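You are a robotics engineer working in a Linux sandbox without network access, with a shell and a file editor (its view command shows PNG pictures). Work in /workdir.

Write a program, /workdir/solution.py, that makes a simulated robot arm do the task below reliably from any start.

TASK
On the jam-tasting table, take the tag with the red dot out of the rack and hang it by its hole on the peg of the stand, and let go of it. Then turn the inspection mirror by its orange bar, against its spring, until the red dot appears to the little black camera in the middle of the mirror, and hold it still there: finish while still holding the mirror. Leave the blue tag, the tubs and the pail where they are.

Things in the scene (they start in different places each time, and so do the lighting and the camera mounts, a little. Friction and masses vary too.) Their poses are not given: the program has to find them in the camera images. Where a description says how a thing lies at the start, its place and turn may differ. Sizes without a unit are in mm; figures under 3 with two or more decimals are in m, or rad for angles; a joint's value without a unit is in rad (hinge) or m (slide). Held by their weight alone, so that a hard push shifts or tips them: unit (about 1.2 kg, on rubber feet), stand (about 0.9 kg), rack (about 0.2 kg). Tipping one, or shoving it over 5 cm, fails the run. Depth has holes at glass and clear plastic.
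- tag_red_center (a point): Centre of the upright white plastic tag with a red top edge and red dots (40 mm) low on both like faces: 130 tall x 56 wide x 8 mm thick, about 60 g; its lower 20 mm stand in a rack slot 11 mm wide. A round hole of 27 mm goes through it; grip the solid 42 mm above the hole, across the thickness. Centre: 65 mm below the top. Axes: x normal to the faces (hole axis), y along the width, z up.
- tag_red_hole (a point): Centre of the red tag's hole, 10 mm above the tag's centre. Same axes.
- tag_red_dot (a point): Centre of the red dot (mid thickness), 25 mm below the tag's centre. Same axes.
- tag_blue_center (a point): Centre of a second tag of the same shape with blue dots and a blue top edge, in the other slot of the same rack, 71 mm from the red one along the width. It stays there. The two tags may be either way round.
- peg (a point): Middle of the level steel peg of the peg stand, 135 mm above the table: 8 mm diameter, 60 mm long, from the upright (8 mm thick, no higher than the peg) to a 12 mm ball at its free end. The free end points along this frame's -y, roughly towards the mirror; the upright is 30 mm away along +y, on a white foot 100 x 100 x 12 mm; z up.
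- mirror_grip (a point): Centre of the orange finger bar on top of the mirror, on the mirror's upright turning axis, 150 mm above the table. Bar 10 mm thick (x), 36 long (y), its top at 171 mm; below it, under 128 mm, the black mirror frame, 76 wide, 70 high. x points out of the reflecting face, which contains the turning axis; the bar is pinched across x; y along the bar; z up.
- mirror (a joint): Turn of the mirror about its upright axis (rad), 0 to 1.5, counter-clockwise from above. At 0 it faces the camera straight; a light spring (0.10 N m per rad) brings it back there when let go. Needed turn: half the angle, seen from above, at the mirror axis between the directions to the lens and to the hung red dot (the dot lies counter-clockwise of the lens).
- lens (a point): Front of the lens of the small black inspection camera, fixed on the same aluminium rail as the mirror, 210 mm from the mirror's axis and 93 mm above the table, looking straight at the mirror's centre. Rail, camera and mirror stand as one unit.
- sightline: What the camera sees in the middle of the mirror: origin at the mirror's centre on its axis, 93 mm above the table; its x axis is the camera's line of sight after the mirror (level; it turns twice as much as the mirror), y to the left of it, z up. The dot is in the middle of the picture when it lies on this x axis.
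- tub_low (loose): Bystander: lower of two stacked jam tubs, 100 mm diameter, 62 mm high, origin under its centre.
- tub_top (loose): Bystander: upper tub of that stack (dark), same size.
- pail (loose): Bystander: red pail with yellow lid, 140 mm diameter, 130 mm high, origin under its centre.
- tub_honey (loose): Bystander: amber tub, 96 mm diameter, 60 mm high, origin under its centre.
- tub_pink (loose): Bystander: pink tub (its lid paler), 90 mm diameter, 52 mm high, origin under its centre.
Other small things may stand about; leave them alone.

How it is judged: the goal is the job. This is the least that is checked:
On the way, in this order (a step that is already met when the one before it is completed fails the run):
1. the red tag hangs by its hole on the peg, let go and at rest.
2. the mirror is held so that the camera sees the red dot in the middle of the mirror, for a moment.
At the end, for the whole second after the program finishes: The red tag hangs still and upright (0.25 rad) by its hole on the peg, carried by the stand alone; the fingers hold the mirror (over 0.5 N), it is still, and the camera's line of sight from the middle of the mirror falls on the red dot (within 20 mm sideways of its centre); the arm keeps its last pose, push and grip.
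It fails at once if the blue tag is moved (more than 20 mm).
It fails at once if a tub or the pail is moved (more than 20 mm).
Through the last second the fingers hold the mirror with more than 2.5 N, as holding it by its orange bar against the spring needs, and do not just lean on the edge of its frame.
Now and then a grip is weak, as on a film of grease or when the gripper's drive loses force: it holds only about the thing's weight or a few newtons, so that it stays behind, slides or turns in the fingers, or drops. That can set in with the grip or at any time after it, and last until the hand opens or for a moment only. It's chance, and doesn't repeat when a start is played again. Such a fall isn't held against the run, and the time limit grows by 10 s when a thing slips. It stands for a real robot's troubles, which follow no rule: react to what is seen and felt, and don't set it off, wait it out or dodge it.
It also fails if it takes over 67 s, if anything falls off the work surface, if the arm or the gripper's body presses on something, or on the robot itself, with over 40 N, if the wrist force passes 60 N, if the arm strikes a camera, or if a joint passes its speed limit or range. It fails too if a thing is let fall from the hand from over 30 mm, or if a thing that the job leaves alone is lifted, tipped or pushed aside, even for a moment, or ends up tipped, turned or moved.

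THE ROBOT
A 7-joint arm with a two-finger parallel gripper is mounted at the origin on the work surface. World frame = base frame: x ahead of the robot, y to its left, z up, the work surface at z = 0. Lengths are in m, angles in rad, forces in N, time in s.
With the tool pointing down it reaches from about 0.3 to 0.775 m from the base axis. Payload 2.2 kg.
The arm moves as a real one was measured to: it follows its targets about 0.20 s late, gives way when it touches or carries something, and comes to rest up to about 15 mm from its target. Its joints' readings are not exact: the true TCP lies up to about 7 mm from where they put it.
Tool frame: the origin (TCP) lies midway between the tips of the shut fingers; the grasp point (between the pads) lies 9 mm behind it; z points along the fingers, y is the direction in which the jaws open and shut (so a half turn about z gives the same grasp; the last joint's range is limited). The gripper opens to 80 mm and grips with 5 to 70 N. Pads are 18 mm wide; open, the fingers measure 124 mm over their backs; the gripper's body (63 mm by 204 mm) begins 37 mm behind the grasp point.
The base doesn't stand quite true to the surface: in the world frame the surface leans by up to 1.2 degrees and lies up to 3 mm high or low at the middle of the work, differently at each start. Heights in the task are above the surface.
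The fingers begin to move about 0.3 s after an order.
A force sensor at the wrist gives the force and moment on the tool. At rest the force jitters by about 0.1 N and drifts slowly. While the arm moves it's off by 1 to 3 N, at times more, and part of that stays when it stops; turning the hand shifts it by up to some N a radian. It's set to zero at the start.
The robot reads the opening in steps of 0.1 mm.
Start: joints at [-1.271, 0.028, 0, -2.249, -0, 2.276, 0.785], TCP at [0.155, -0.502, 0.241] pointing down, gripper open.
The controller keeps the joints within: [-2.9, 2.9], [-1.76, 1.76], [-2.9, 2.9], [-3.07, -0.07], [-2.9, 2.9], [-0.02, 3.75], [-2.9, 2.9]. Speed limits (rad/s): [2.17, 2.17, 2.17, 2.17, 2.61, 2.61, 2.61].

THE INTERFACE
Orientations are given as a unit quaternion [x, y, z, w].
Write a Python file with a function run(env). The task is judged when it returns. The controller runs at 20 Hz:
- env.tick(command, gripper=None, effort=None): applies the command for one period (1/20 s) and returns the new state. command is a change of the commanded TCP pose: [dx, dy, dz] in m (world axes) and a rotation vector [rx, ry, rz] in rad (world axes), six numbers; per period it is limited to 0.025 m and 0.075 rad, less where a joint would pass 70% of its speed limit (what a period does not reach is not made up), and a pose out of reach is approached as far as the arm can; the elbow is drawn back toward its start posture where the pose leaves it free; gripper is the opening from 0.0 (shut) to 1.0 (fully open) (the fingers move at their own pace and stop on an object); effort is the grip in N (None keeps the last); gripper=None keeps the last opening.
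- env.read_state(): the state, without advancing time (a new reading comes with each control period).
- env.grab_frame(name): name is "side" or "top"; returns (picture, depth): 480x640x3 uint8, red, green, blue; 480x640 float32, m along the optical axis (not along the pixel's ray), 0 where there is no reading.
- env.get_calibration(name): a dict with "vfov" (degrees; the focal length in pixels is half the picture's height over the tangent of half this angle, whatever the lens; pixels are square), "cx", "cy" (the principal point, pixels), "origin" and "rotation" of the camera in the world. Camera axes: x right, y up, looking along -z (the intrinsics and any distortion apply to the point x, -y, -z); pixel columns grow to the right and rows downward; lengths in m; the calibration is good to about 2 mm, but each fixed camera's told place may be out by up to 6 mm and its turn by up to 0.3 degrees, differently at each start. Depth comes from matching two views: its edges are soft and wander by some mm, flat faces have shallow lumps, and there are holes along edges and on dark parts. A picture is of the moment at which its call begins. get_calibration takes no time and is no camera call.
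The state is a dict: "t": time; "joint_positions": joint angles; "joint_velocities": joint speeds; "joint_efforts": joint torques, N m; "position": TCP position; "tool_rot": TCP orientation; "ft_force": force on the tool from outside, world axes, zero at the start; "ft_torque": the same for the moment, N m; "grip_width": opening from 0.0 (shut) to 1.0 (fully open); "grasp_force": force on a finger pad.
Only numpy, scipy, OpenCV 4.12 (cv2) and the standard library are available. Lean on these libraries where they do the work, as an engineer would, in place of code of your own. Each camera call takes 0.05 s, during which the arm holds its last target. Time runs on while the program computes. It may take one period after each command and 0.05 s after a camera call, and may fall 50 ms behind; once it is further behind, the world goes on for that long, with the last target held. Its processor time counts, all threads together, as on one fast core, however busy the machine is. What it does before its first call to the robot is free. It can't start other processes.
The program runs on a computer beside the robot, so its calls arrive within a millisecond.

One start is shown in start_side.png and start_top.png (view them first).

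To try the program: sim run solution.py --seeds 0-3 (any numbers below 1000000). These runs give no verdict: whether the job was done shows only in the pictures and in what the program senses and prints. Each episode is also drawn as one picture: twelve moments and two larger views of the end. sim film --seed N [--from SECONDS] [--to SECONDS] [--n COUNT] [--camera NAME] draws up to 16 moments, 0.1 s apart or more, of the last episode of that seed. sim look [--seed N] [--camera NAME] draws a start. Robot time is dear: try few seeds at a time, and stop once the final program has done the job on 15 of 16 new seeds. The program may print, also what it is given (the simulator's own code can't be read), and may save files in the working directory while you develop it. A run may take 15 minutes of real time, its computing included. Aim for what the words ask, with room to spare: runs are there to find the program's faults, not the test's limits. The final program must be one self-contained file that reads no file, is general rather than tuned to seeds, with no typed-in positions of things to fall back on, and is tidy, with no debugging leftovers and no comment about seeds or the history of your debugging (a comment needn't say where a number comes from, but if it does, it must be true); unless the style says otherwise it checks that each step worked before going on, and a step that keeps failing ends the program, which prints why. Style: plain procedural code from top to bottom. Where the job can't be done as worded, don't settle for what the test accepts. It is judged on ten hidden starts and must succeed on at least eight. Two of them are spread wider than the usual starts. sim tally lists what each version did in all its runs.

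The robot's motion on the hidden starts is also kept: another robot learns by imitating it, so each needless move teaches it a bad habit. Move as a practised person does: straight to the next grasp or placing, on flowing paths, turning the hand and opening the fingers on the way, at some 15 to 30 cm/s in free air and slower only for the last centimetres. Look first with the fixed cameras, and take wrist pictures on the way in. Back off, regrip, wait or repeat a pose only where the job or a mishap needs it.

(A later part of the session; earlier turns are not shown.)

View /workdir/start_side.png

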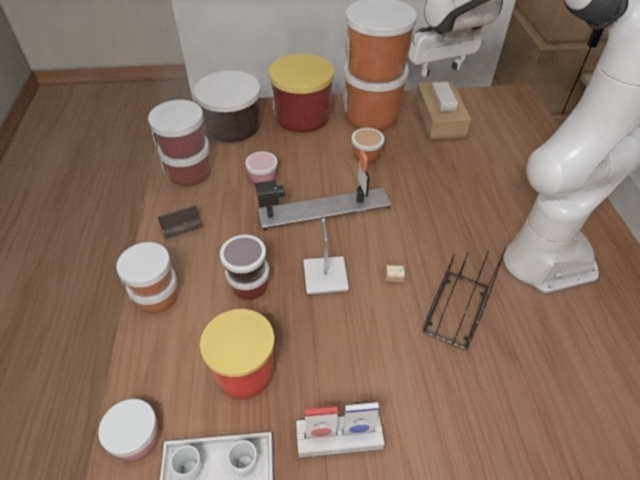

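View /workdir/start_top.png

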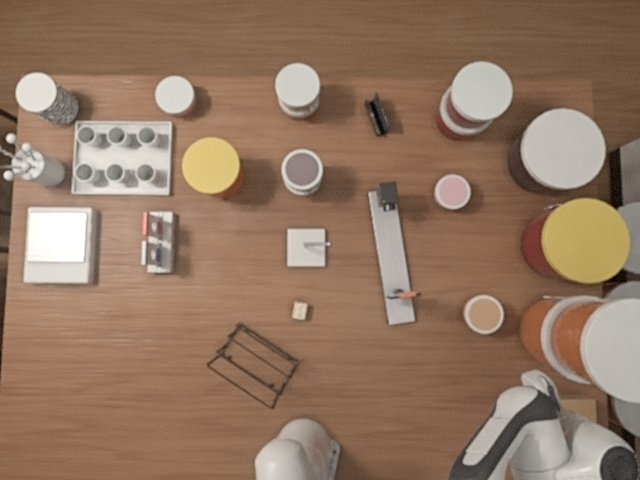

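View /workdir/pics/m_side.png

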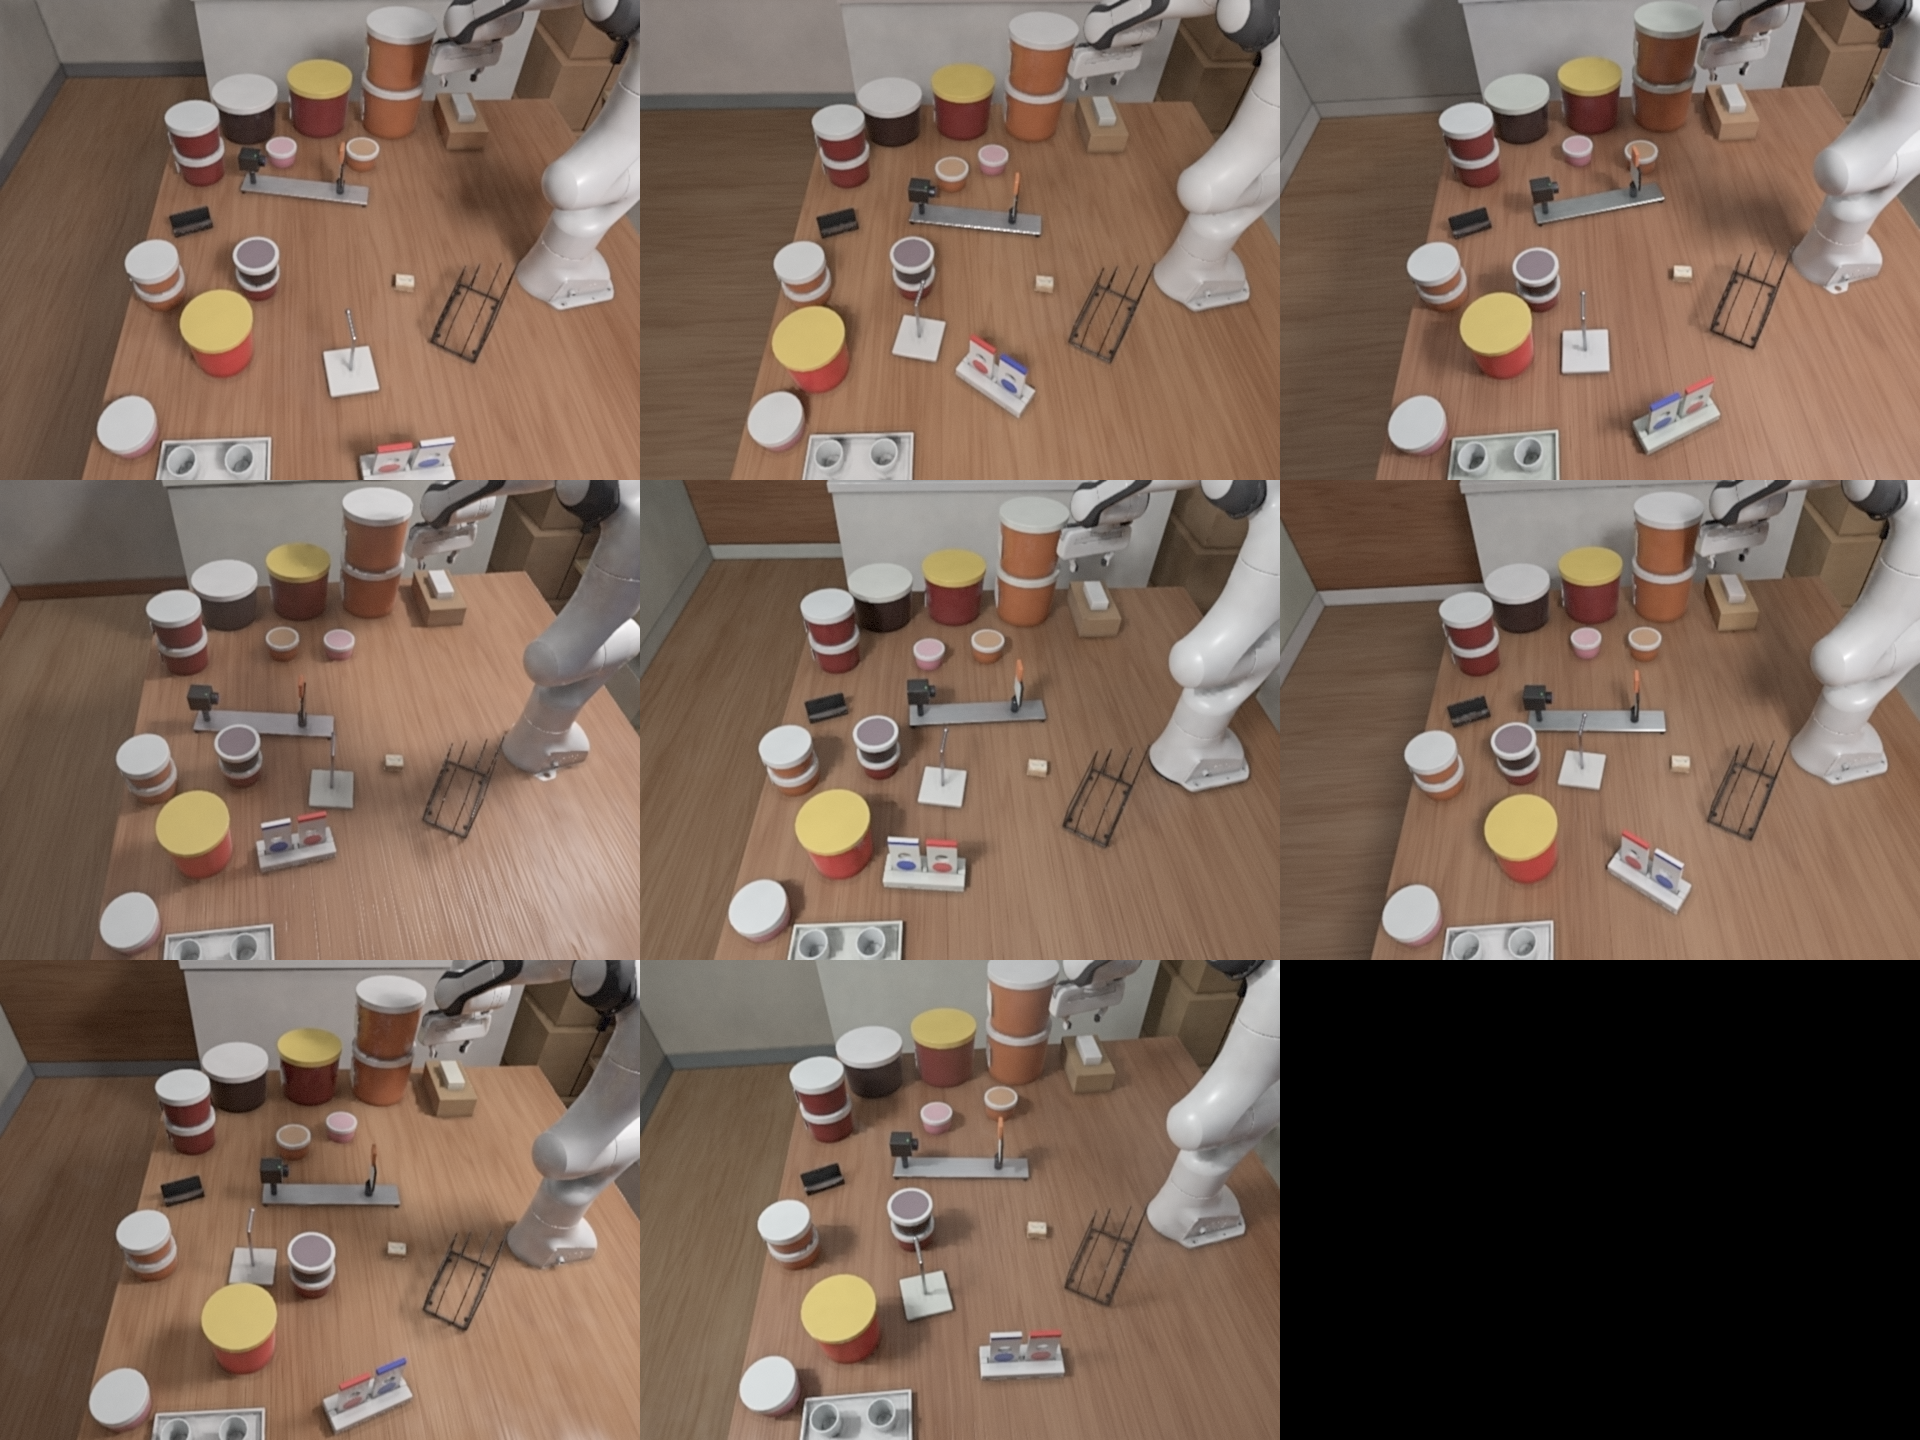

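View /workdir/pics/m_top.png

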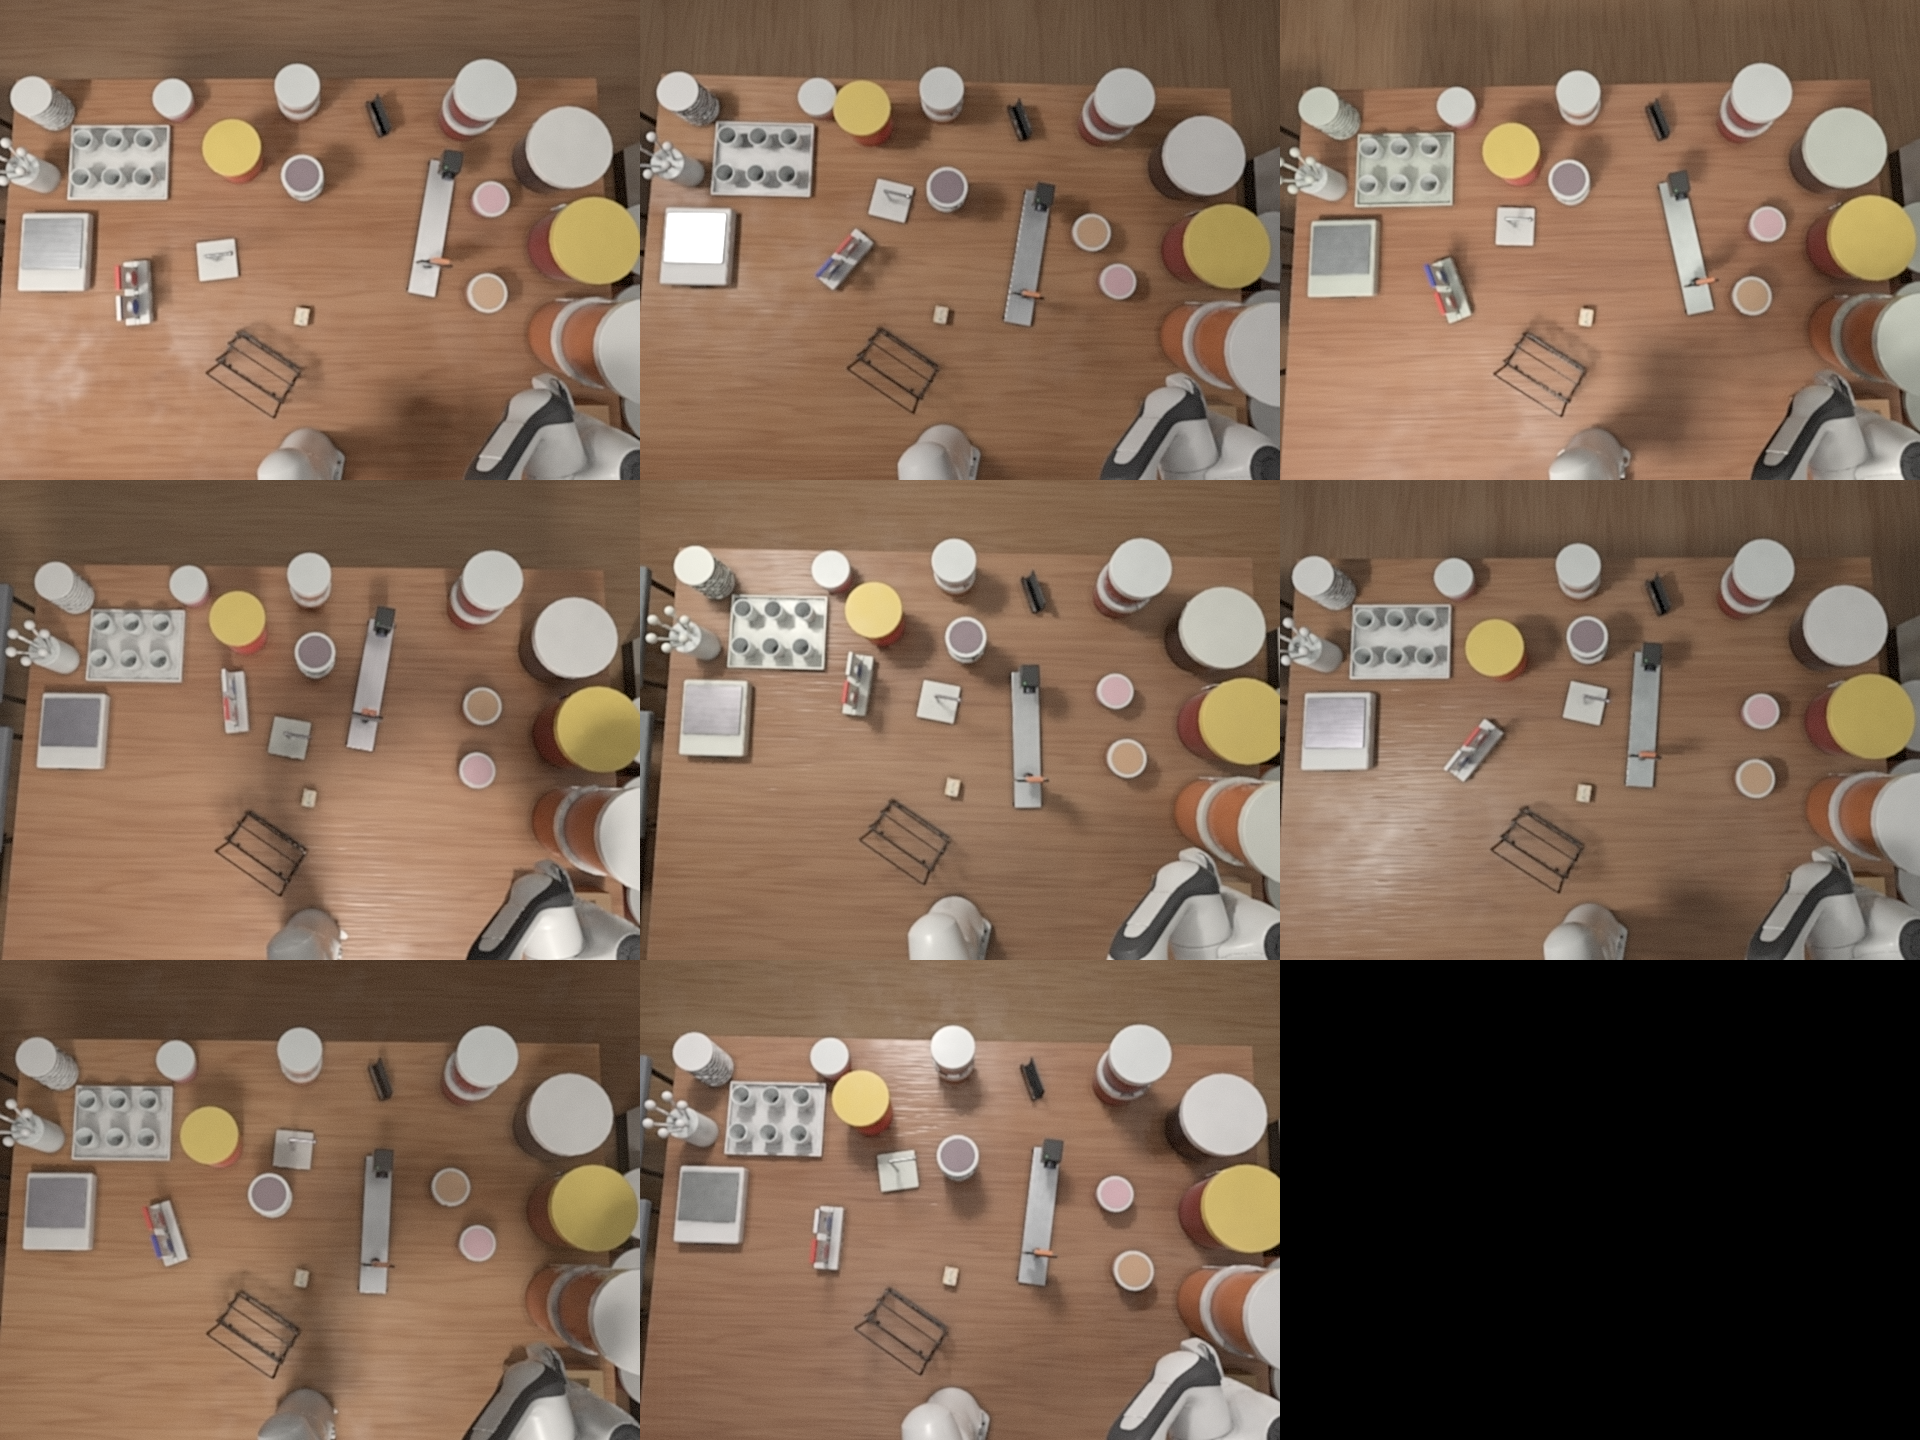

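```bash
cd /workdir; cat > dev/common.py <<'E'
import pickle,glob,cv2,numpy as np
from scipy.spatial.transform import Rotation as R
def load(): return [pickle.load(open(f,'rb')) for f in sorted(glob.glob('data/cap*.pkl'),key=lambda s:int(s.split('cap')[1].split('_')[0]))]
def cloud(cal,depth):
    f=240/np.tan(np.radians(cal['vfov'])/2)
    v,u=np.mgrid[:480,:640]
    p=np.stack([(u-cal['cx'])/f*depth,-(v-cal['cy'])/f*depth,-depth],-1)
    return p@R.from_quat(cal['rotation']).as_matrix().T+cal['origin']
E
cat > dev/v1.py <<'E'
import sys; sys.path.insert(0,'dev')
from common import *
D=load()
for n,box in (('top',(90,130,490,340)),('side',(180,120,480,480))):
  d=D[0]
  print(d['cal_'+n])
  im=np.mean([f[0] for f in d[n]],0).astype(np.uint8); dp=d[n][0][1]
  P=cloud(d['cal_'+n],dp)
  h=cv2.applyColorMap(np.clip((P[...,2]+.02)/.2*255,0,255).astype(np.uint8),cv2.COLORMAP_TURBO); h[dp==0]=0
  x0,y0,x1,y1=box
  a=[cv2.resize(i[y0:y1,x0:x1],None,fx=3,fy=3,interpolation=cv2.INTER_NEAREST) for i in (im[:,:,::-1],h)]
  cv2.imwrite(f'pics/z_{n}.png',np.vstack(a) if n=='top' else np.hstack(a))
  ds=np.array([f[1] for f in d[n]]); ok=(ds>0).all(0); print(np.median(ds.std(0)[ok]), np.array([f[0] for f in d[n]]).std(0).mean())
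  m=ok&(abs(P[...,2])<.025)
  A=np.c_[P[m][:,:2],np.ones(m.sum())]; z=P[m][:,2]
  k=np.ones(len(z),bool)
  for i in range(5):
    c=np.linalg.lstsq(A[k],z[k],rcond=None)[0]; k=abs(A@c-z)<.006
  print(c,(A@c-z)[k].std())
  r=P[...,2]-P[...,0]*c[0]-P[...,1]*c[1]-c[2]
  cv2.imwrite(f'pics/r_{n}.png',cv2.applyColorMap(np.clip((r+.01)/.02*255,0,255).astype(np.uint8),cv2.COLORMAP_TURBO))
cv2.imwrite('pics/r.png',np.hstack([cv2.imread('pics/r_top.png'),cv2.imread('pics/r_side.png')]))
E
python3 dev/v1.py
```

View /workdir/pics/z_top.png

View /workdir/pics/z_side.png

View /workdir/pics/r.png

```text
{'vfov': 53.876175995991794, 'cx': 323.7368654517819, 'cy': 237.05233371164337, 'origin': array([ 0.42307486, -0.05430435,  1.24746919]), 'rotation': array([-0.04238336,  0.03625175,  0.70877108, -0.70323042])}
0.0021977504 1.743356787692931
[-0.00086751  0.01258096  0.00829029] 0.002595228012662334
{'vfov': 51.579801346061664, 'cx': 319.5399372266861, 'cy': 238.1945759989287, 'origin': array([0.59358068, 0.71616378, 0.96167029]), 'rotation': array([0.01445207, 0.35669058, 0.93398687, 0.01521471])}
0.002525067 1.175286698517757
[-0.00522114  0.01386457  0.00065694] 0.0023504244640672077
```

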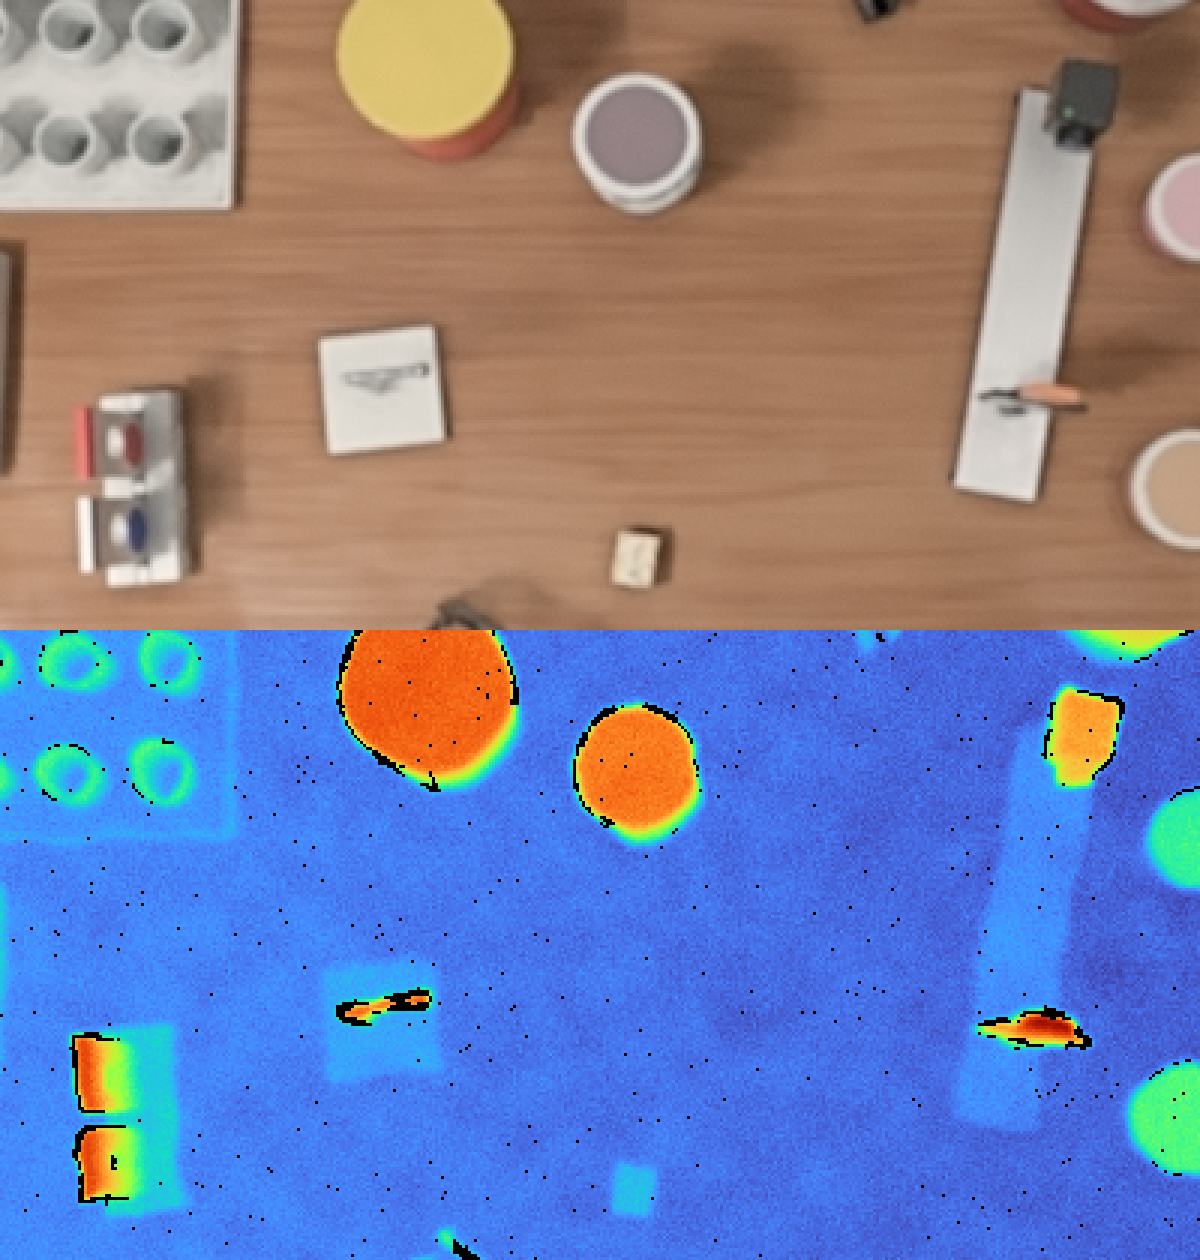

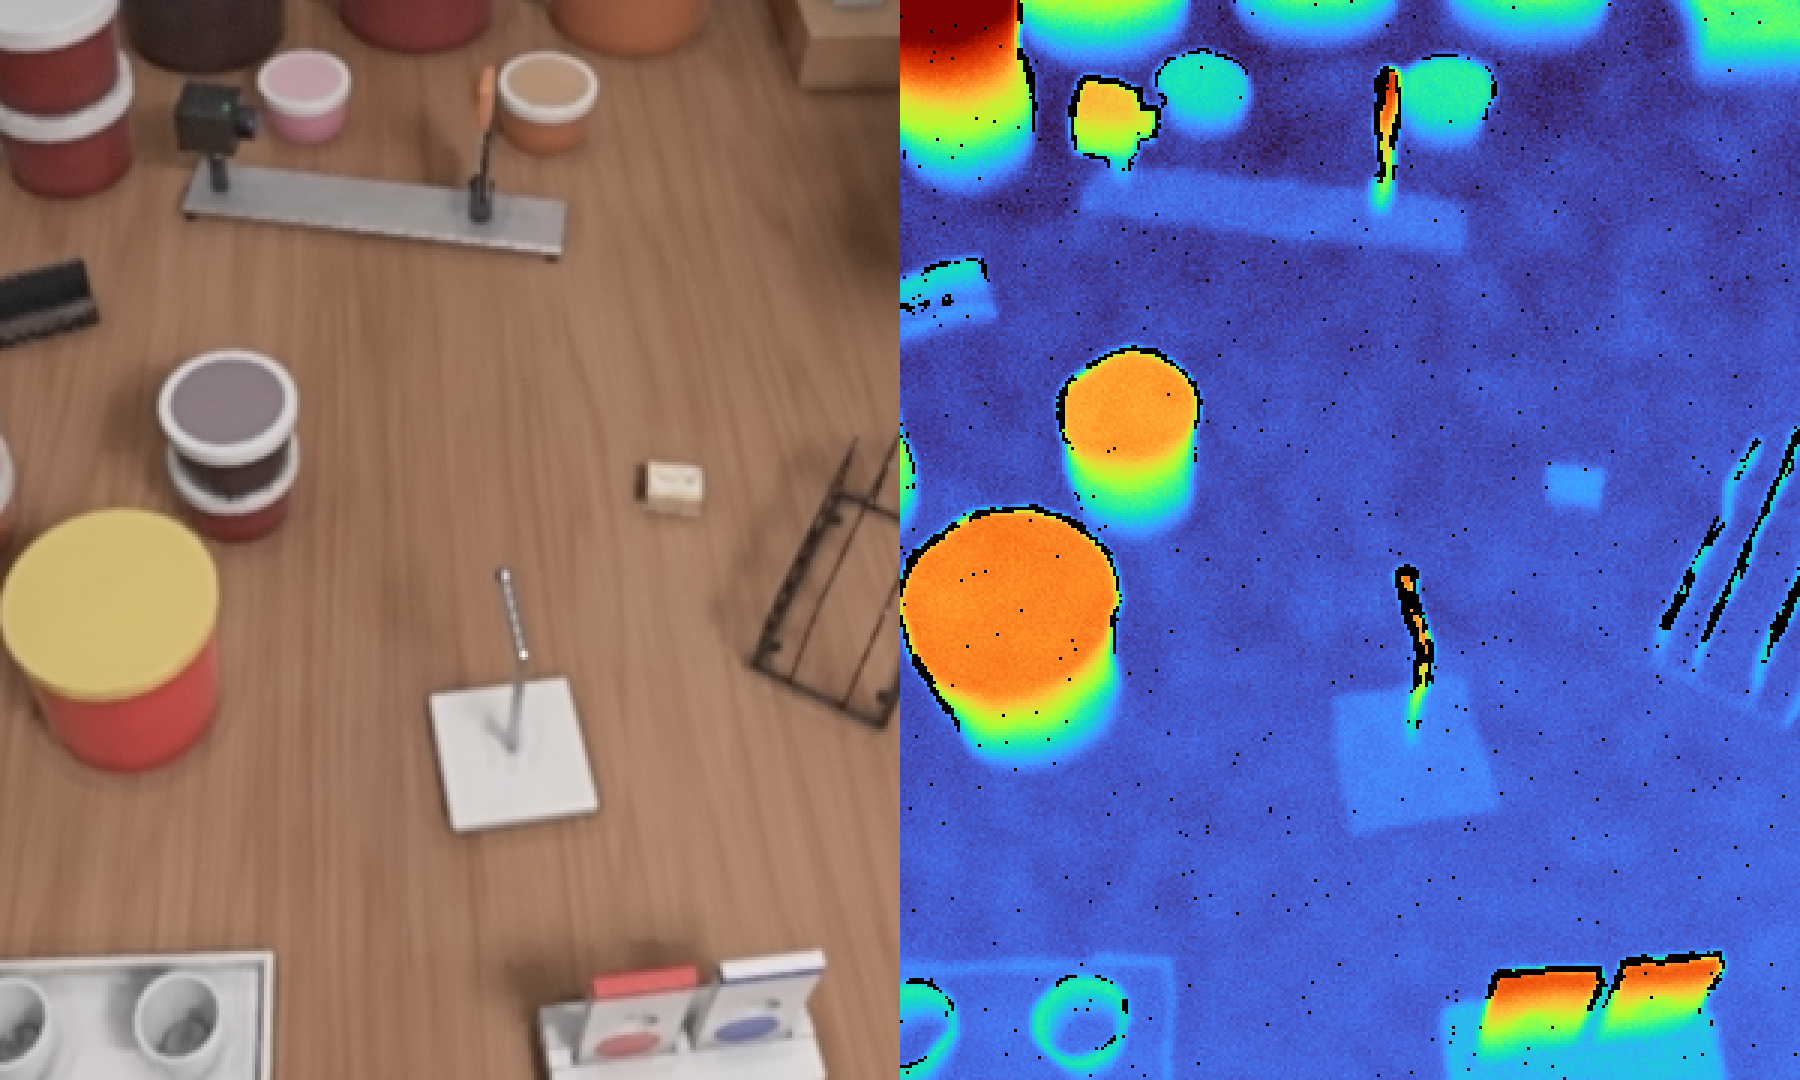

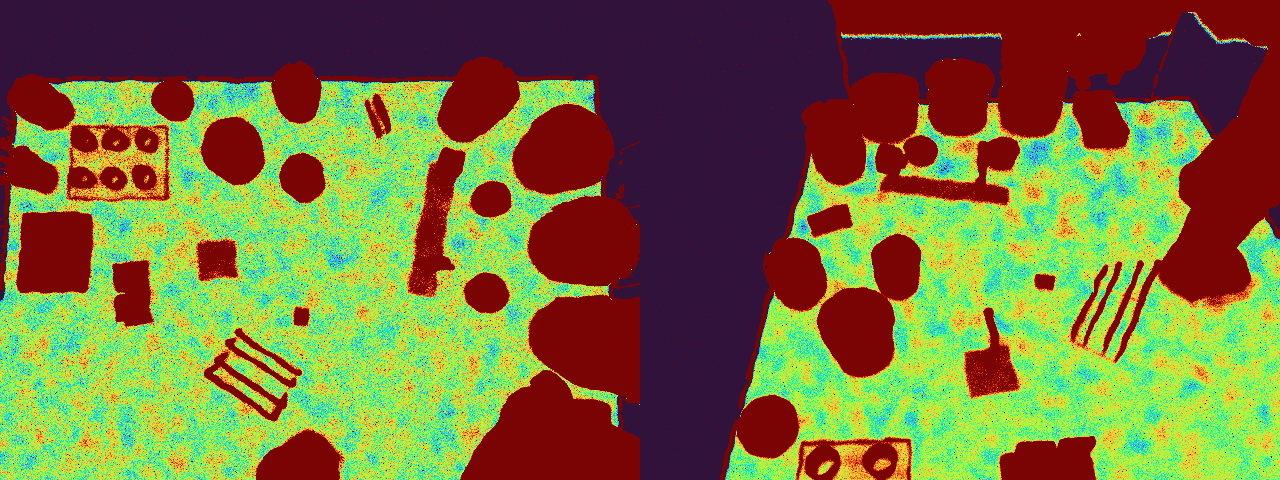

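```bash
cd /workdir; cat > dev/v2.py <<'E'
import sys; sys.path.insert(0,'dev')
from common import *
D=load()
def proj(cal,P):
    f=240/np.tan(np.radians(cal['vfov'])/2)
    p=(P-cal['origin'])@R.from_quat(cal['rotation']).as_matrix()
    return np.stack([cal['cx']+f*p[...,0]/-p[...,2],cal['cy']-f*p[...,1]/-p[...,2]],-1)
outs=[]
for i,d in enumerate(D):
  row=[]
  for n in ('top','side'):
    im=np.mean([f[0] for f in d[n]],0).astype(np.uint8); ds=np.array([f[1] for f in d[n]]); dp=ds.sum(0)/np.maximum((ds>0).sum(0),1)
    P=cloud(d['cal_'+n],dp)
    m=(dp>0)&(abs(P[...,2])<.025)&(P[...,0]>.15)&(abs(P[...,1])<.55)
    A=np.c_[P[m][:,:2]-[.5,0],np.ones(m.sum())]; z=P[m][:,2]
    k=np.ones(len(z),bool)
    for t in (.01,.006,.004,.004,.004):
      c=np.linalg.lstsq(A[k],z[k],rcond=None)[0]; k=abs(A@c-z)<t
    h=P[...,2]-(P[...,0]-.5)*c[0]-P[...,1]*c[1]-c[2]
    y=(im[...,0]>150)&(im[...,1].astype(int)-im[...,2]>50)&(P[...,1]>0)&(h>.1)&(h<.15)
    y=cv2.erode(y.astype(np.uint8),np.ones((5,5)))>0
    print(i,n,np.round(c*1000,1),'res %.2f'%((A@c-z)[k].std()*1000),'pail',np.round(P[y].mean(0)*1000,1),'h %.1f'%(h[y].mean()*1000),np.round(d['cal_'+n]['origin'],3))
    X,Y=np.meshgrid(np.arange(.85,.1,-.001),np.arange(.55,-.7,-.001),indexing='ij')
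    G=np.stack([X,Y,(X-.5)*c[0]+Y*c[1]+c[2]+.012],-1)
    uv=proj(d['cal_'+n],G).astype(np.float32)
    row.append(cv2.remap(im,uv[...,0],uv[...,1],cv2.INTER_CUBIC)[...,::-1])
    if i==1 and n=='top':
        H=np.zeros(X.shape); ok=(dp>0)
        a=((.85-P[...,0])*200).astype(int); b=((.55-P[...,1])*200).astype(int); ok&=(a>=0)&(a<170)&(b>=0)&(b<270)
        H=np.zeros((170,270)); np.maximum.at(H,(a[ok],b[ok]),h[ok]); 
        cv2.imwrite('pics/H.png',cv2.resize(cv2.applyColorMap(np.clip(H/.5*255,0,255).astype(np.uint8),cv2.COLORMAP_TURBO),None,fx=5,fy=5,interpolation=0))
  if i==3: cv2.imwrite('pics/o.png',np.vstack(row))
E
python3 dev/v2.py
```

View /workdir/pics/o.png

View /workdir/pics/H.png

```text
0 top [-1.4 12.6  7.8] res 1.62 pail [766.1 176.4 139. ] h 129.3 [ 0.423 -0.054  1.247]
0 side [-4.9 13.7 -2. ] res 1.54 pail [761.7 182.6 129. ] h 129.7 [0.594 0.716 0.962]
1 top [ 6.3 14.6  5.2] res 1.67 pail [867.1 216.3 139.7] h 129.0 [ 0.412 -0.031  1.27 ]
1 side [ 8.4 16.6 -3.6] res 1.59 pail [871.5 227.6 132.9] h 129.6 [0.586 0.731 0.997]
2 top [-18.2   4.4   2.2] res 1.69 pail [765.  197.8 127.4] h 129.2 [ 0.426 -0.028  1.268]
2 side [-19.6  -1.3  -1.6] res 1.58 pail [772.3 193.3 122.6] h 129.8 [0.609 0.742 0.963]
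3 top [-14.   -3.4   4.8] res 1.67 pail [795.8 195.9 129.2] h 129.2 [ 0.421 -0.038  1.274]
3 side [-14.8  -0.3  -1.9] res 1.57 pail [801.8 203.3 124. ] h 130.4 [0.62  0.717 0.979]
4 top [19.4  2.5  2.2] res 1.66 pail [785.  211.1 138.3] h 130.0 [ 0.404 -0.037  1.267]
4 side [20.   1.  -0.2] res 1.61 pail [787.  222.3 135.8] h 130.1 [0.554 0.745 0.954]
5 top [-0.9 17.9 -1.8] res 1.64 pail [710.4 221.8 131.5] h 129.5 [ 0.416 -0.04   1.256]
5 side [-0. 20. -1.] res 1.59 pail [711.3 228.9 133.7] h 130.1 [0.576 0.721 0.983]
6 top [-13.8  -0.7   6. ] res 1.64 pail [699.7 234.  132.7] h 129.7 [ 0.46  -0.048  1.263]
6 side [-10.8   3.4   0.1] res 1.55 pail [705.6 242.6 128.7] h 129.9 [0.607 0.724 0.968]
7 top [12.6 15.6  1.5] res 1.66 pail [777.8 239.8 138.3] h 129.5 [ 0.39 -0.06  1.25]
7 side [ 9.3 16.2 -0.4] res 1.54 pail [784.3 248.5 136.2] h 129.9 [0.566 0.707 0.985]
```

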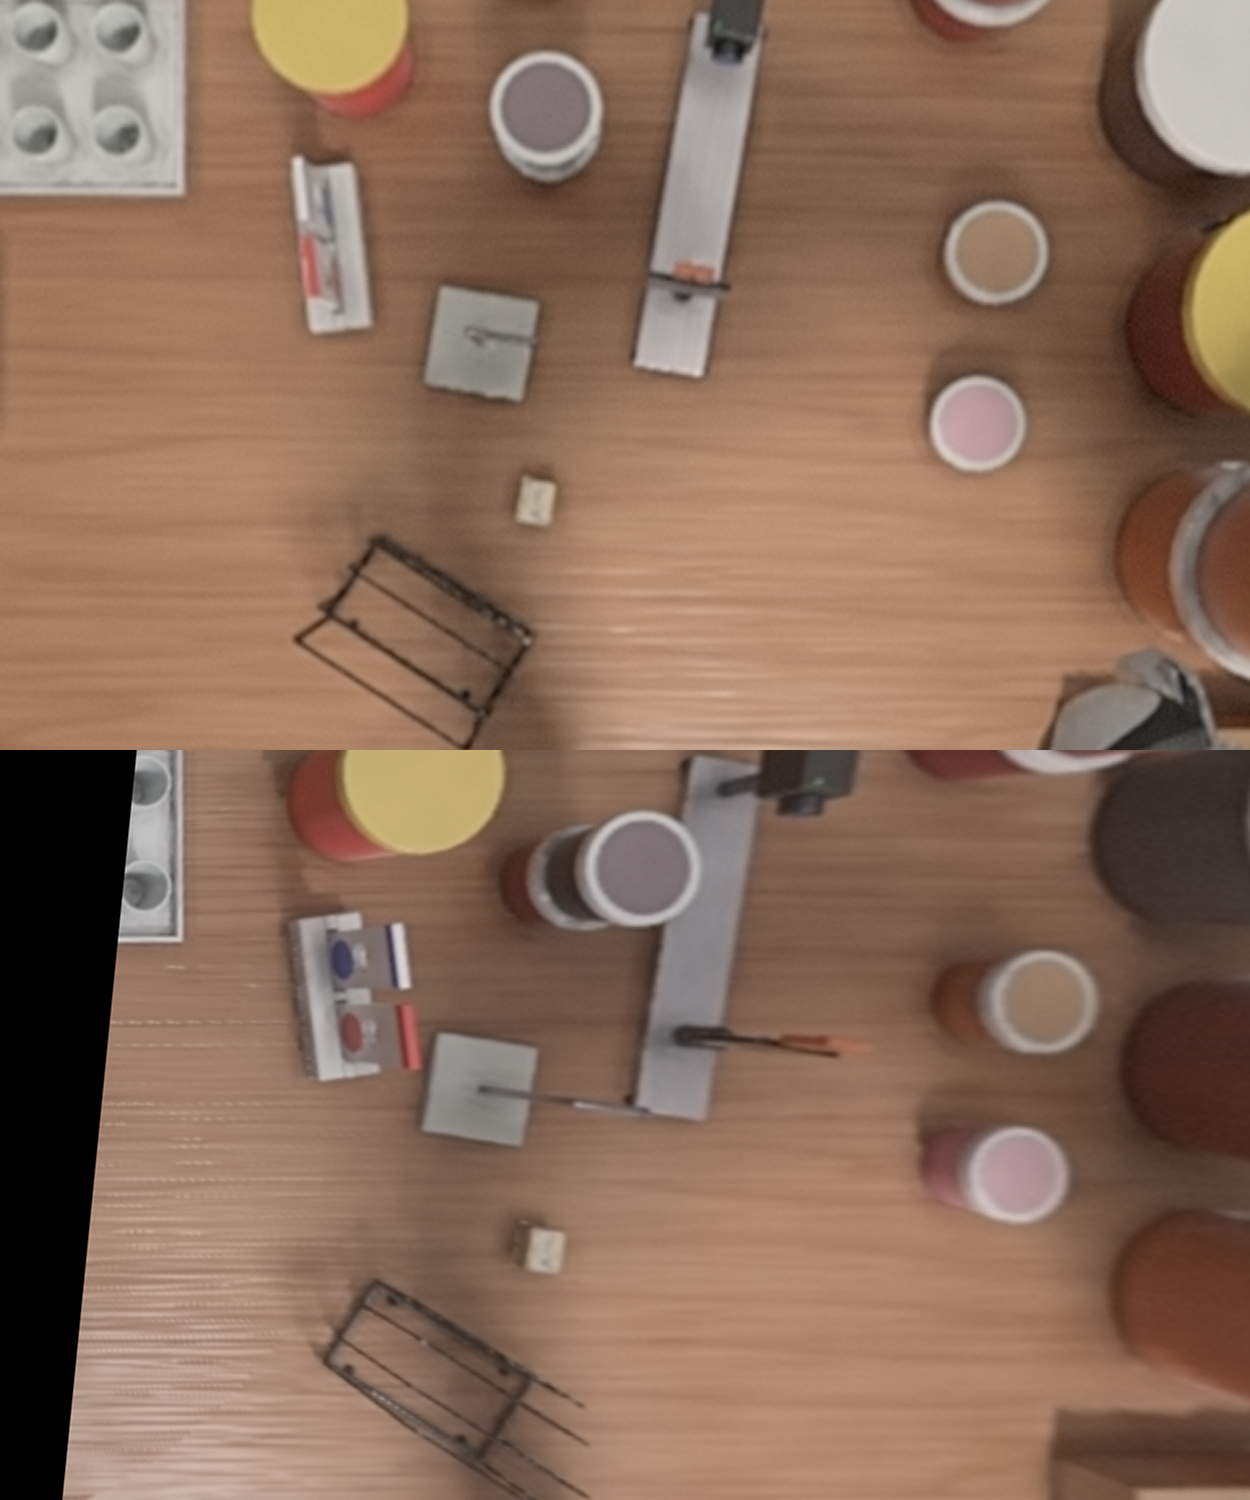

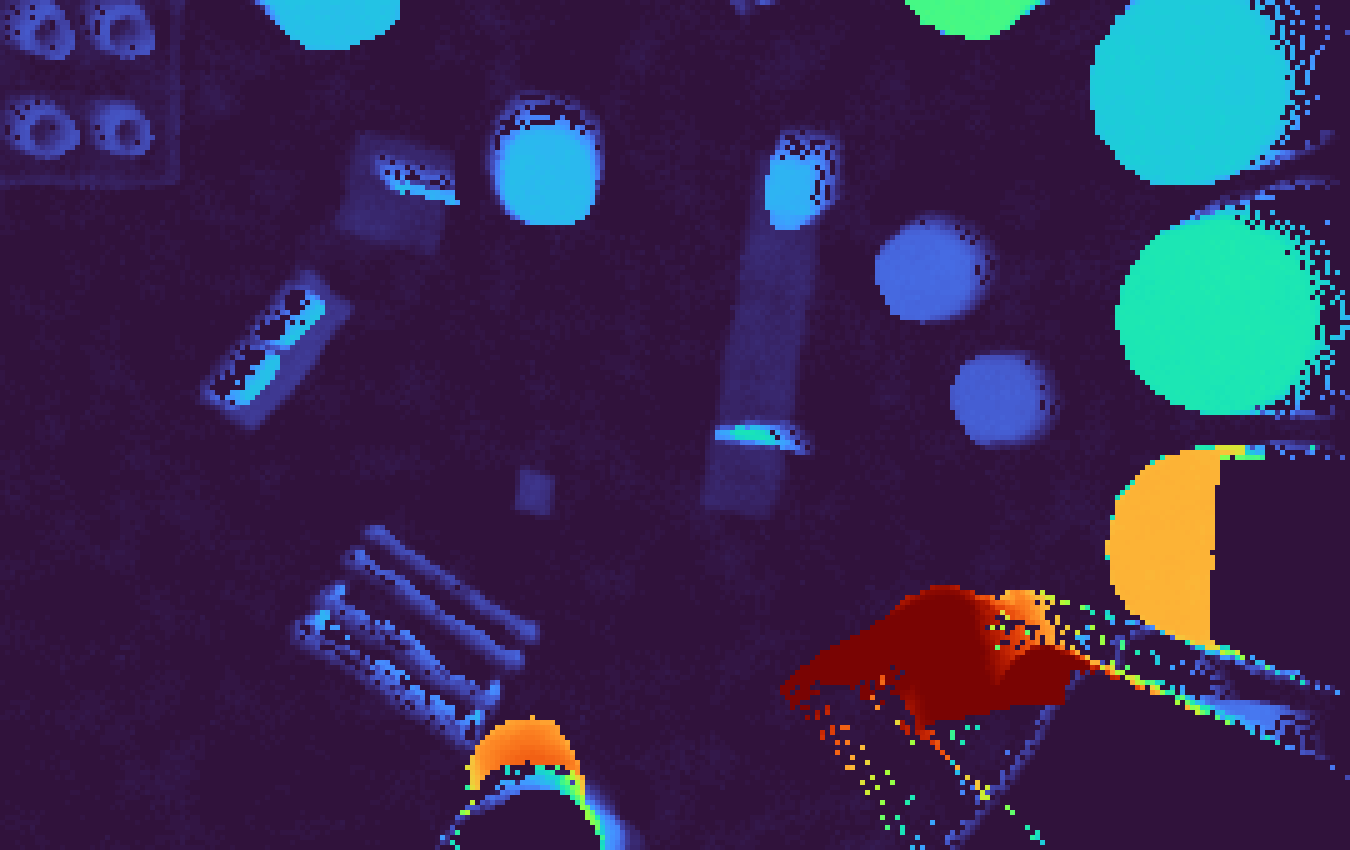

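```bash
cd /workdir; cat > dev/per.py <<'E'
import cv2
import numpy as np
from scipy import ndimage
from scipy.optimize import least_squares
from scipy.spatial.transform import Rotation

UP = np.array([0.0, 0.0, 1.0])
MIDDLE = np.array([0.5, 0.0, 0.0])
FOOT = (0.100, 0.100, 0.012)
RAIL = (0.340, 0.060, 0.012)

def heading(a): return np.array([np.cos(a), np.sin(a), 0.0])

def make_camera(cal):
    f = 240 / np.tan(np.radians(cal["vfov"]) / 2)
    v, u = np.mgrid[:480, :640]
    rays = np.dstack([(u - cal["cx"]) / f, (cal["cy"] - v) / f, -np.ones(u.shape)]).astype(np.float32)
    return dict(f=f, c=np.array([cal["cx"], cal["cy"]]), rays=rays, o=np.array(cal["origin"]), R=Rotation.from_quat(cal["rotation"]).as_matrix())

def project(cam, pts):
    p = (pts - cam["o"]) @ cam["R"]
    return cam["c"] + cam["f"] * p[..., :2] / p[..., 2:] * [-1, 1]

def sample(img, cam, pts):
    uv = project(cam, pts)
    return ndimage.map_coordinates(img, [uv[..., 1], uv[..., 0]], order=1, cval=np.nan)

def unproject(cam, depth):
    pts = cv2.transform(cam["rays"] * depth[..., None], np.c_[cam["R"], cam["o"]])
    pts[depth == 0] = np.nan
    return pts

def fit_table(pts):
    p = pts[::4, ::4].reshape(-1, 3) - MIDDLE
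    p = p[(abs(p[:, 0]) < 0.35) & (abs(p[:, 1]) < 0.55) & (abs(p[:, 2]) < 0.03)]
    A = np.c_[p[:, :2], np.ones(len(p))]
    keep = np.ones(len(p), bool)
    for tol in (0.01, 0.006, 0.004, 0.004, 0.004):
        plane = np.linalg.lstsq(A[keep], p[keep, 2], rcond=None)[0]
        keep = abs(A @ plane - p[:, 2]) < tol
    return plane

def lean(plane): return Rotation.from_rotvec([plane[1], -plane[0], 0]).as_matrix()

def blobs(pts, mask, grow=1):
    n, lab, stats, _ = cv2.connectedComponentsWithStats(cv2.dilate(mask.astype(np.uint8), np.ones((grow, grow))))
    for i in np.flatnonzero(stats[1:, 4] > 12 + grow * grow) + 1:
        x, y, w, h, _ = stats[i]
        win = np.s_[y:y + h, x:x + w]
        yield pts[win][(lab[win] == i) & mask[win]]

def rectangle(p):
    (x, y), (a, b), deg = cv2.minAreaRect(np.float32(p[:, :2] * 1000))
    yaw = np.radians(deg + 90 * (b > a))
    return np.array([x / 1000, y / 1000, yaw]), max(a, b) / 1000, min(a, b) / 1000

def fit_plate(cam, img, pose, size, free=False):
    """Pose (x, y, yaw) of a pale plate from the edges of its top face."""
    blue = img[..., 2]
    s = np.linspace(-0.42, 0.42, 24); one = np.full(24, 0.5)
    unit = np.r_[np.c_[one, s], np.c_[-one, s], np.c_[s, one], np.c_[s, -one]]
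    normal = np.repeat([[1, 0], [-1, 0], [0, 1], [0, -1]], 24, axis=0)
    if free: pose=np.r_[pose,size[:2]]
    def outline(q):
        c, s = np.cos(q[2]), np.sin(q[2])
        turn = np.array([[c, s], [-s, c]])
        return q[:2] + (unit * (q[3:] if free else size[:2])) @ turn, normal @ turn
    for reach in (0.016, 0.007, 0.005):
        p, n = outline(pose)
        steps = np.arange(-reach, reach, 0.0005)
        xy = p[:, None] + steps[:, None] * n[:, None]
        prof = sample(blue, cam, np.dstack([xy, np.full(xy.shape[:2], size[2])]))
        fall = np.nan_to_num(-ndimage.gaussian_filter1d(prof, 2.5, order=1, mode="nearest"))
        ok = fall.max(1) > 2.0
        w = np.maximum(fall - 0.7 * fall.max(1, keepdims=True), 0) * (abs(steps - steps[fall.argmax(1)][:, None]) < 0.003) + 1e-9
        edge = p + n * ((w @ steps) / w.sum(1))[:, None]
        fit = least_squares(lambda q: ((outline(q)[0] - edge) * n).sum(1)[ok] * 1000, pose, loss="cauchy", f_scale=reach * 120, x_scale='jac',ftol=1e-4)
        pose = fit.x
    return pose, np.sum(abs(fit.fun) < 1.5) / len(ok)
E
cat > dev/v3.py <<'E'
import sys; sys.path.insert(0,'dev')
from common import load
from per import *
np.set_printoptions(precision=1,suppress=True,linewidth=200)
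S=np.array([1000,1000,57.3,1000,1000])
for i,d in enumerate(load()):
  V={}
  for n in ('top','side'):
    im=np.mean([f[0] for f in d[n]],0,dtype=np.float32); ds=np.array([f[1] for f in d[n]]); dp=np.float32(ds.sum(0)/np.maximum((ds>0).sum(0),1))
    cam=make_camera(d['cal_'+n]); pl=fit_table(unproject(cam,dp)); L=lean(pl)
    cam['o']=L.T@(cam['o']-MIDDLE-pl[2]*UP)+MIDDLE; cam['R']=L.T@cam['R']
    V[n]=cam,im,unproject(cam,dp)
  cam,im,P=V['top']; h=P[...,2]
  grey=im[...,2]>0.8*im[...,0]
  print('seed',i)
  for b in blobs(P,grey&(h>.004)&(h<.022),3):
    q,a,w=rectangle(b)
    if a<.08 or len(b)<500: continue
    kind='foot' if abs(a-.1)<.02 and abs(w-.1)<.02 else 'rail' if a>.25 and w<.09 else None
    print('  ',kind,q*S[:3],round(a*1000),round(w*1000),'h %.1f'%(np.median(b[:,2])*1000),len(b))
    if kind:
      for n in V:
        r,s=fit_plate(*V[n][:2],q,FOOT if kind=='foot' else RAIL,True); print('       ',n,r*S,round(s,2))
      if kind=='rail':
        r,s=fit_plate(*V['top'][:2],q,RAIL,True)
        e=heading(r[2]); e*=np.sign(e[0]); l=np.cross(UP,e)
        loc=(P-np.r_[r[:2],0])@np.array([e,l,UP]).T
        m=(abs(loc[...,0])<.2)&(abs(loc[...,1])<.04)
        b=loc[m&(h>.155)]; print('        bar',b.mean(0)*1000,len(b)); b=loc[m&(h>.1)&(loc[...,0]>0)]; print('        cam',np.percentile(b,[2,50,98],axis=0).T.ravel()*1000)
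  for b in blobs(P,(h>.115)&(h<.16),7):
    q,a,w=rectangle(b)
    if .1<a<.16 and w<.04: print('   tags',q*S[:3],round(a*1000),round(w*1000),np.percentile(b[:,2],[50,80,95])*1000,len(b))
E
python3 dev/v3.py
```

```text
seed 0
   None [802.6 530.5  89.7] 324 274 h 7.7 3760
   rail [ 584.6 -330.2  168.5] 358 74 h 11.9 2994
        top [ 581.  -328.5  168.7  347.7   70.3] 0.76
        side [ 695.4 -354.3  169.3  122.7   73.9] 0.69
        bar [-98.5   2.3 160.8] 42
        cam [114.6 148.4 179.2 -21.6   1.6  21.6 101.8 116.5 120.3]
   foot [504.3 236.    6.3] 102 102 h 11.6 1194
        top [503.8 234.9   6.4 100.7 101. ] 1.0
        side [514.4 238.3   6.6 136.7 101.6] 0.7
   tags [45.9 -8.2 56.6] 122 29 [133.8 149.3 157.4] 192
seed 1
   None [796.7 524.6  88.9] 311 263 h 7.9 3500
   foot [660.4 154.3  77.9] 103 102 h 11.8 1135
        top [659.7 153.8  77.3 101.3 100.5] 0.98
        side [663.1 161.6  77.6 103.2  99.8] 0.98
   rail [ 514.9 -216.1  170.5] 361 73 h 12.0 2968
        top [ 513.7 -215.5  170.6  355.9   72.1] 0.78
        side [ 529.8 -141.7  170.8  357.7  208.5] 0.21
        bar [-98.3   0.8 160.3] 25
        cam [115.1 145.1 175.2 -20.5   2.   22.1 101.2 116.1 120.2]
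   tags [498.3 270.1 141. ] 122 12 [125.4 129.2 131.1] 176
   tags [ 143.1 -652.3   62.5] 103 7 [134.7 148.4 155.4] 23
   tags [ 40.  -26.   41.7] 110 21 [135.2 148.2 157.7] 170
seed 2
   None [797.7 539.9  90. ] 323 289 h 7.8 3638
   rail [ 530.9 -246.9   10.3] 359 73 h 12.4 2923
        top [ 529.9 -246.6   10.3  355.7   70.5] 0.8
        side [ 531.6 -246.8    9.9  358.2   54.8] 0.62
        bar [-99.2   1.3 158. ] 20
        cam [114.8 145.1 175.2 -20.7   3.4  24.  101.7 117.5 121.2]
   foot [593.  209.3 177.2] 103 102 h 11.5 1139
        top [592.1 208.6 177.4 101.7 100.9] 1.0
        side [598.  200.7 177.3  97.4 100.1] 0.91
seed 3
   None [797.9 527.1  88.7] 326 284 h 7.8 3926
   rail [ 703.9 -157.7  170.1] 260 72 h 12.2 1921
        top [     703.9     -157.7      170.1 -6345541.4       60. ] 0.0
        side [     710.4     -156.5      170.1 -1188972.4       71. ] 0.0
        bar [-148.6    2.   161.6] 30
        cam [ 62.   92.7 126.7 -19.9   0.8  20.1 101.4 116.2 120.5]
   foot [507.6  69.7  81. ] 100 100 h 11.0 1126
        top [507.1  69.1  80.2  99.9  99.9] 0.97
        side [509.8  70.5  80.6 100.5 102.1] 0.79
   tags [ 38.3 -18.4  46.7] 113 19 [133.3 148.5 155.7] 134
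seed 4
   None [798.6 525.   90. ] 322 279 h 7.7 4006
   rail [ 524.5 -183.     2.3] 281 74 h 12.2 2319
        top [   524.5   -183.       2.3 716502.4     60. ] 0.0
        side [ 399.2 -140.8   -2.3   56.2  154.5] 0.06
        bar [-141.3    4.4  161.7] 24
        cam [ 73.9 104.6 133.2 -21.7   1.7  21.  102.3 115.7 119.1]
   foot [579.7  52.5  80. ] 104 103 h 11.5 1218
        top [579.1  52.5  80.2 101.2 100.9] 0.98
        side [  756.3  1057.3    80.   2130.3 26498.8] 0.24
   tags [620.5 270.6 174.3] 119 13 [125.  130.4 131.9] 160
   tags [ 26.6 -32.6  38.8] 133 36 [133.1 147.3 155.4] 170
seed 5
   None [808.7 536.9  89.7] 339 298 h 7.7 4166
   rail [ 545.  -147.5  174.7] 362 74 h 11.9 2906
        top [ 543.2 -147.   174.7  355.7   71.4] 0.79
        side [ 546.9 -145.8  174.8  358.1   70.7] 0.93
        bar [-100.5   -0.8  158.6] 31
        cam [112.2 144.4 175.8 -19.    2.8  23.5 100.9 116.3 120.1]
   foot [589.2   8.1 166.2] 103 103 h 11.7 1199
        top [588.2   8.2 166.7 101.  101.1] 0.98
        side [590.2  11.2 167.2 100.2 104. ] 0.99
   tags [467.2 299.8 141.4] 122 13 [126.  129.4 130.9] 183
   tags [ 34.2 -21.8  43.7] 111 24 [133.7 148.1 155.8] 189
seed 6
   None [793.4 537.   89.8] 340 276 h 7.7 4096
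   foot [690.3  38.1  83.8] 101 100 h 11.6 1134
        top [689.4  38.4  85.4 100.  100.2] 0.98
        side [693.   41.2  84.8  99.1 100.4] 0.8
   rail [ 533.  -186.1  177.4] 279 72 h 12.7 2266
        top [     533.      -186.1      177.4 -1890289.        60. ] 0.0
        side [    532.9    -186.1     177.4 -331988.2      60. ] 0.0
        bar [-140.9    5.7  159.1] 20
        cam [ 71.8 106.2 139.  -21.9   2.2  22.1 102.  117.6 121.5]
   tags [ 37.5 -23.   53.5] 106 23 [135.9 150.6 157.3] 189
seed 7
   None [819.7 541.8  89.9] 348 329 h 7.5 4091
   rail [ 558.2 -223.   173.9] 276 74 h 12.1 2353
        top [   557.9   -223.     173.9 478161.      61.2] 0.0
        side [  572.8  -221.4   173.9 95859.5    72. ] 0.0
        bar [-145.5    0.9  161.7] 35
        cam [ 69.8 103.1 133.9 -21.9   2.   22.9 102.1 115.5 120. ]
   foot [623.9 161.    9.5] 103 103 h 11.5 1131
        top [623.1 160.8   9.6 101.3 100.7] 0.99
        side [626.4 164.5   9.5 100.1 101. ] 0.99
   tags [ 967.5 -458.5   83.3] 101 33 [146.1 156.2 158.7] 16
   tags [ 38.6 -24.   45.2] 116 21 [135.  149.6 157.2] 167
```

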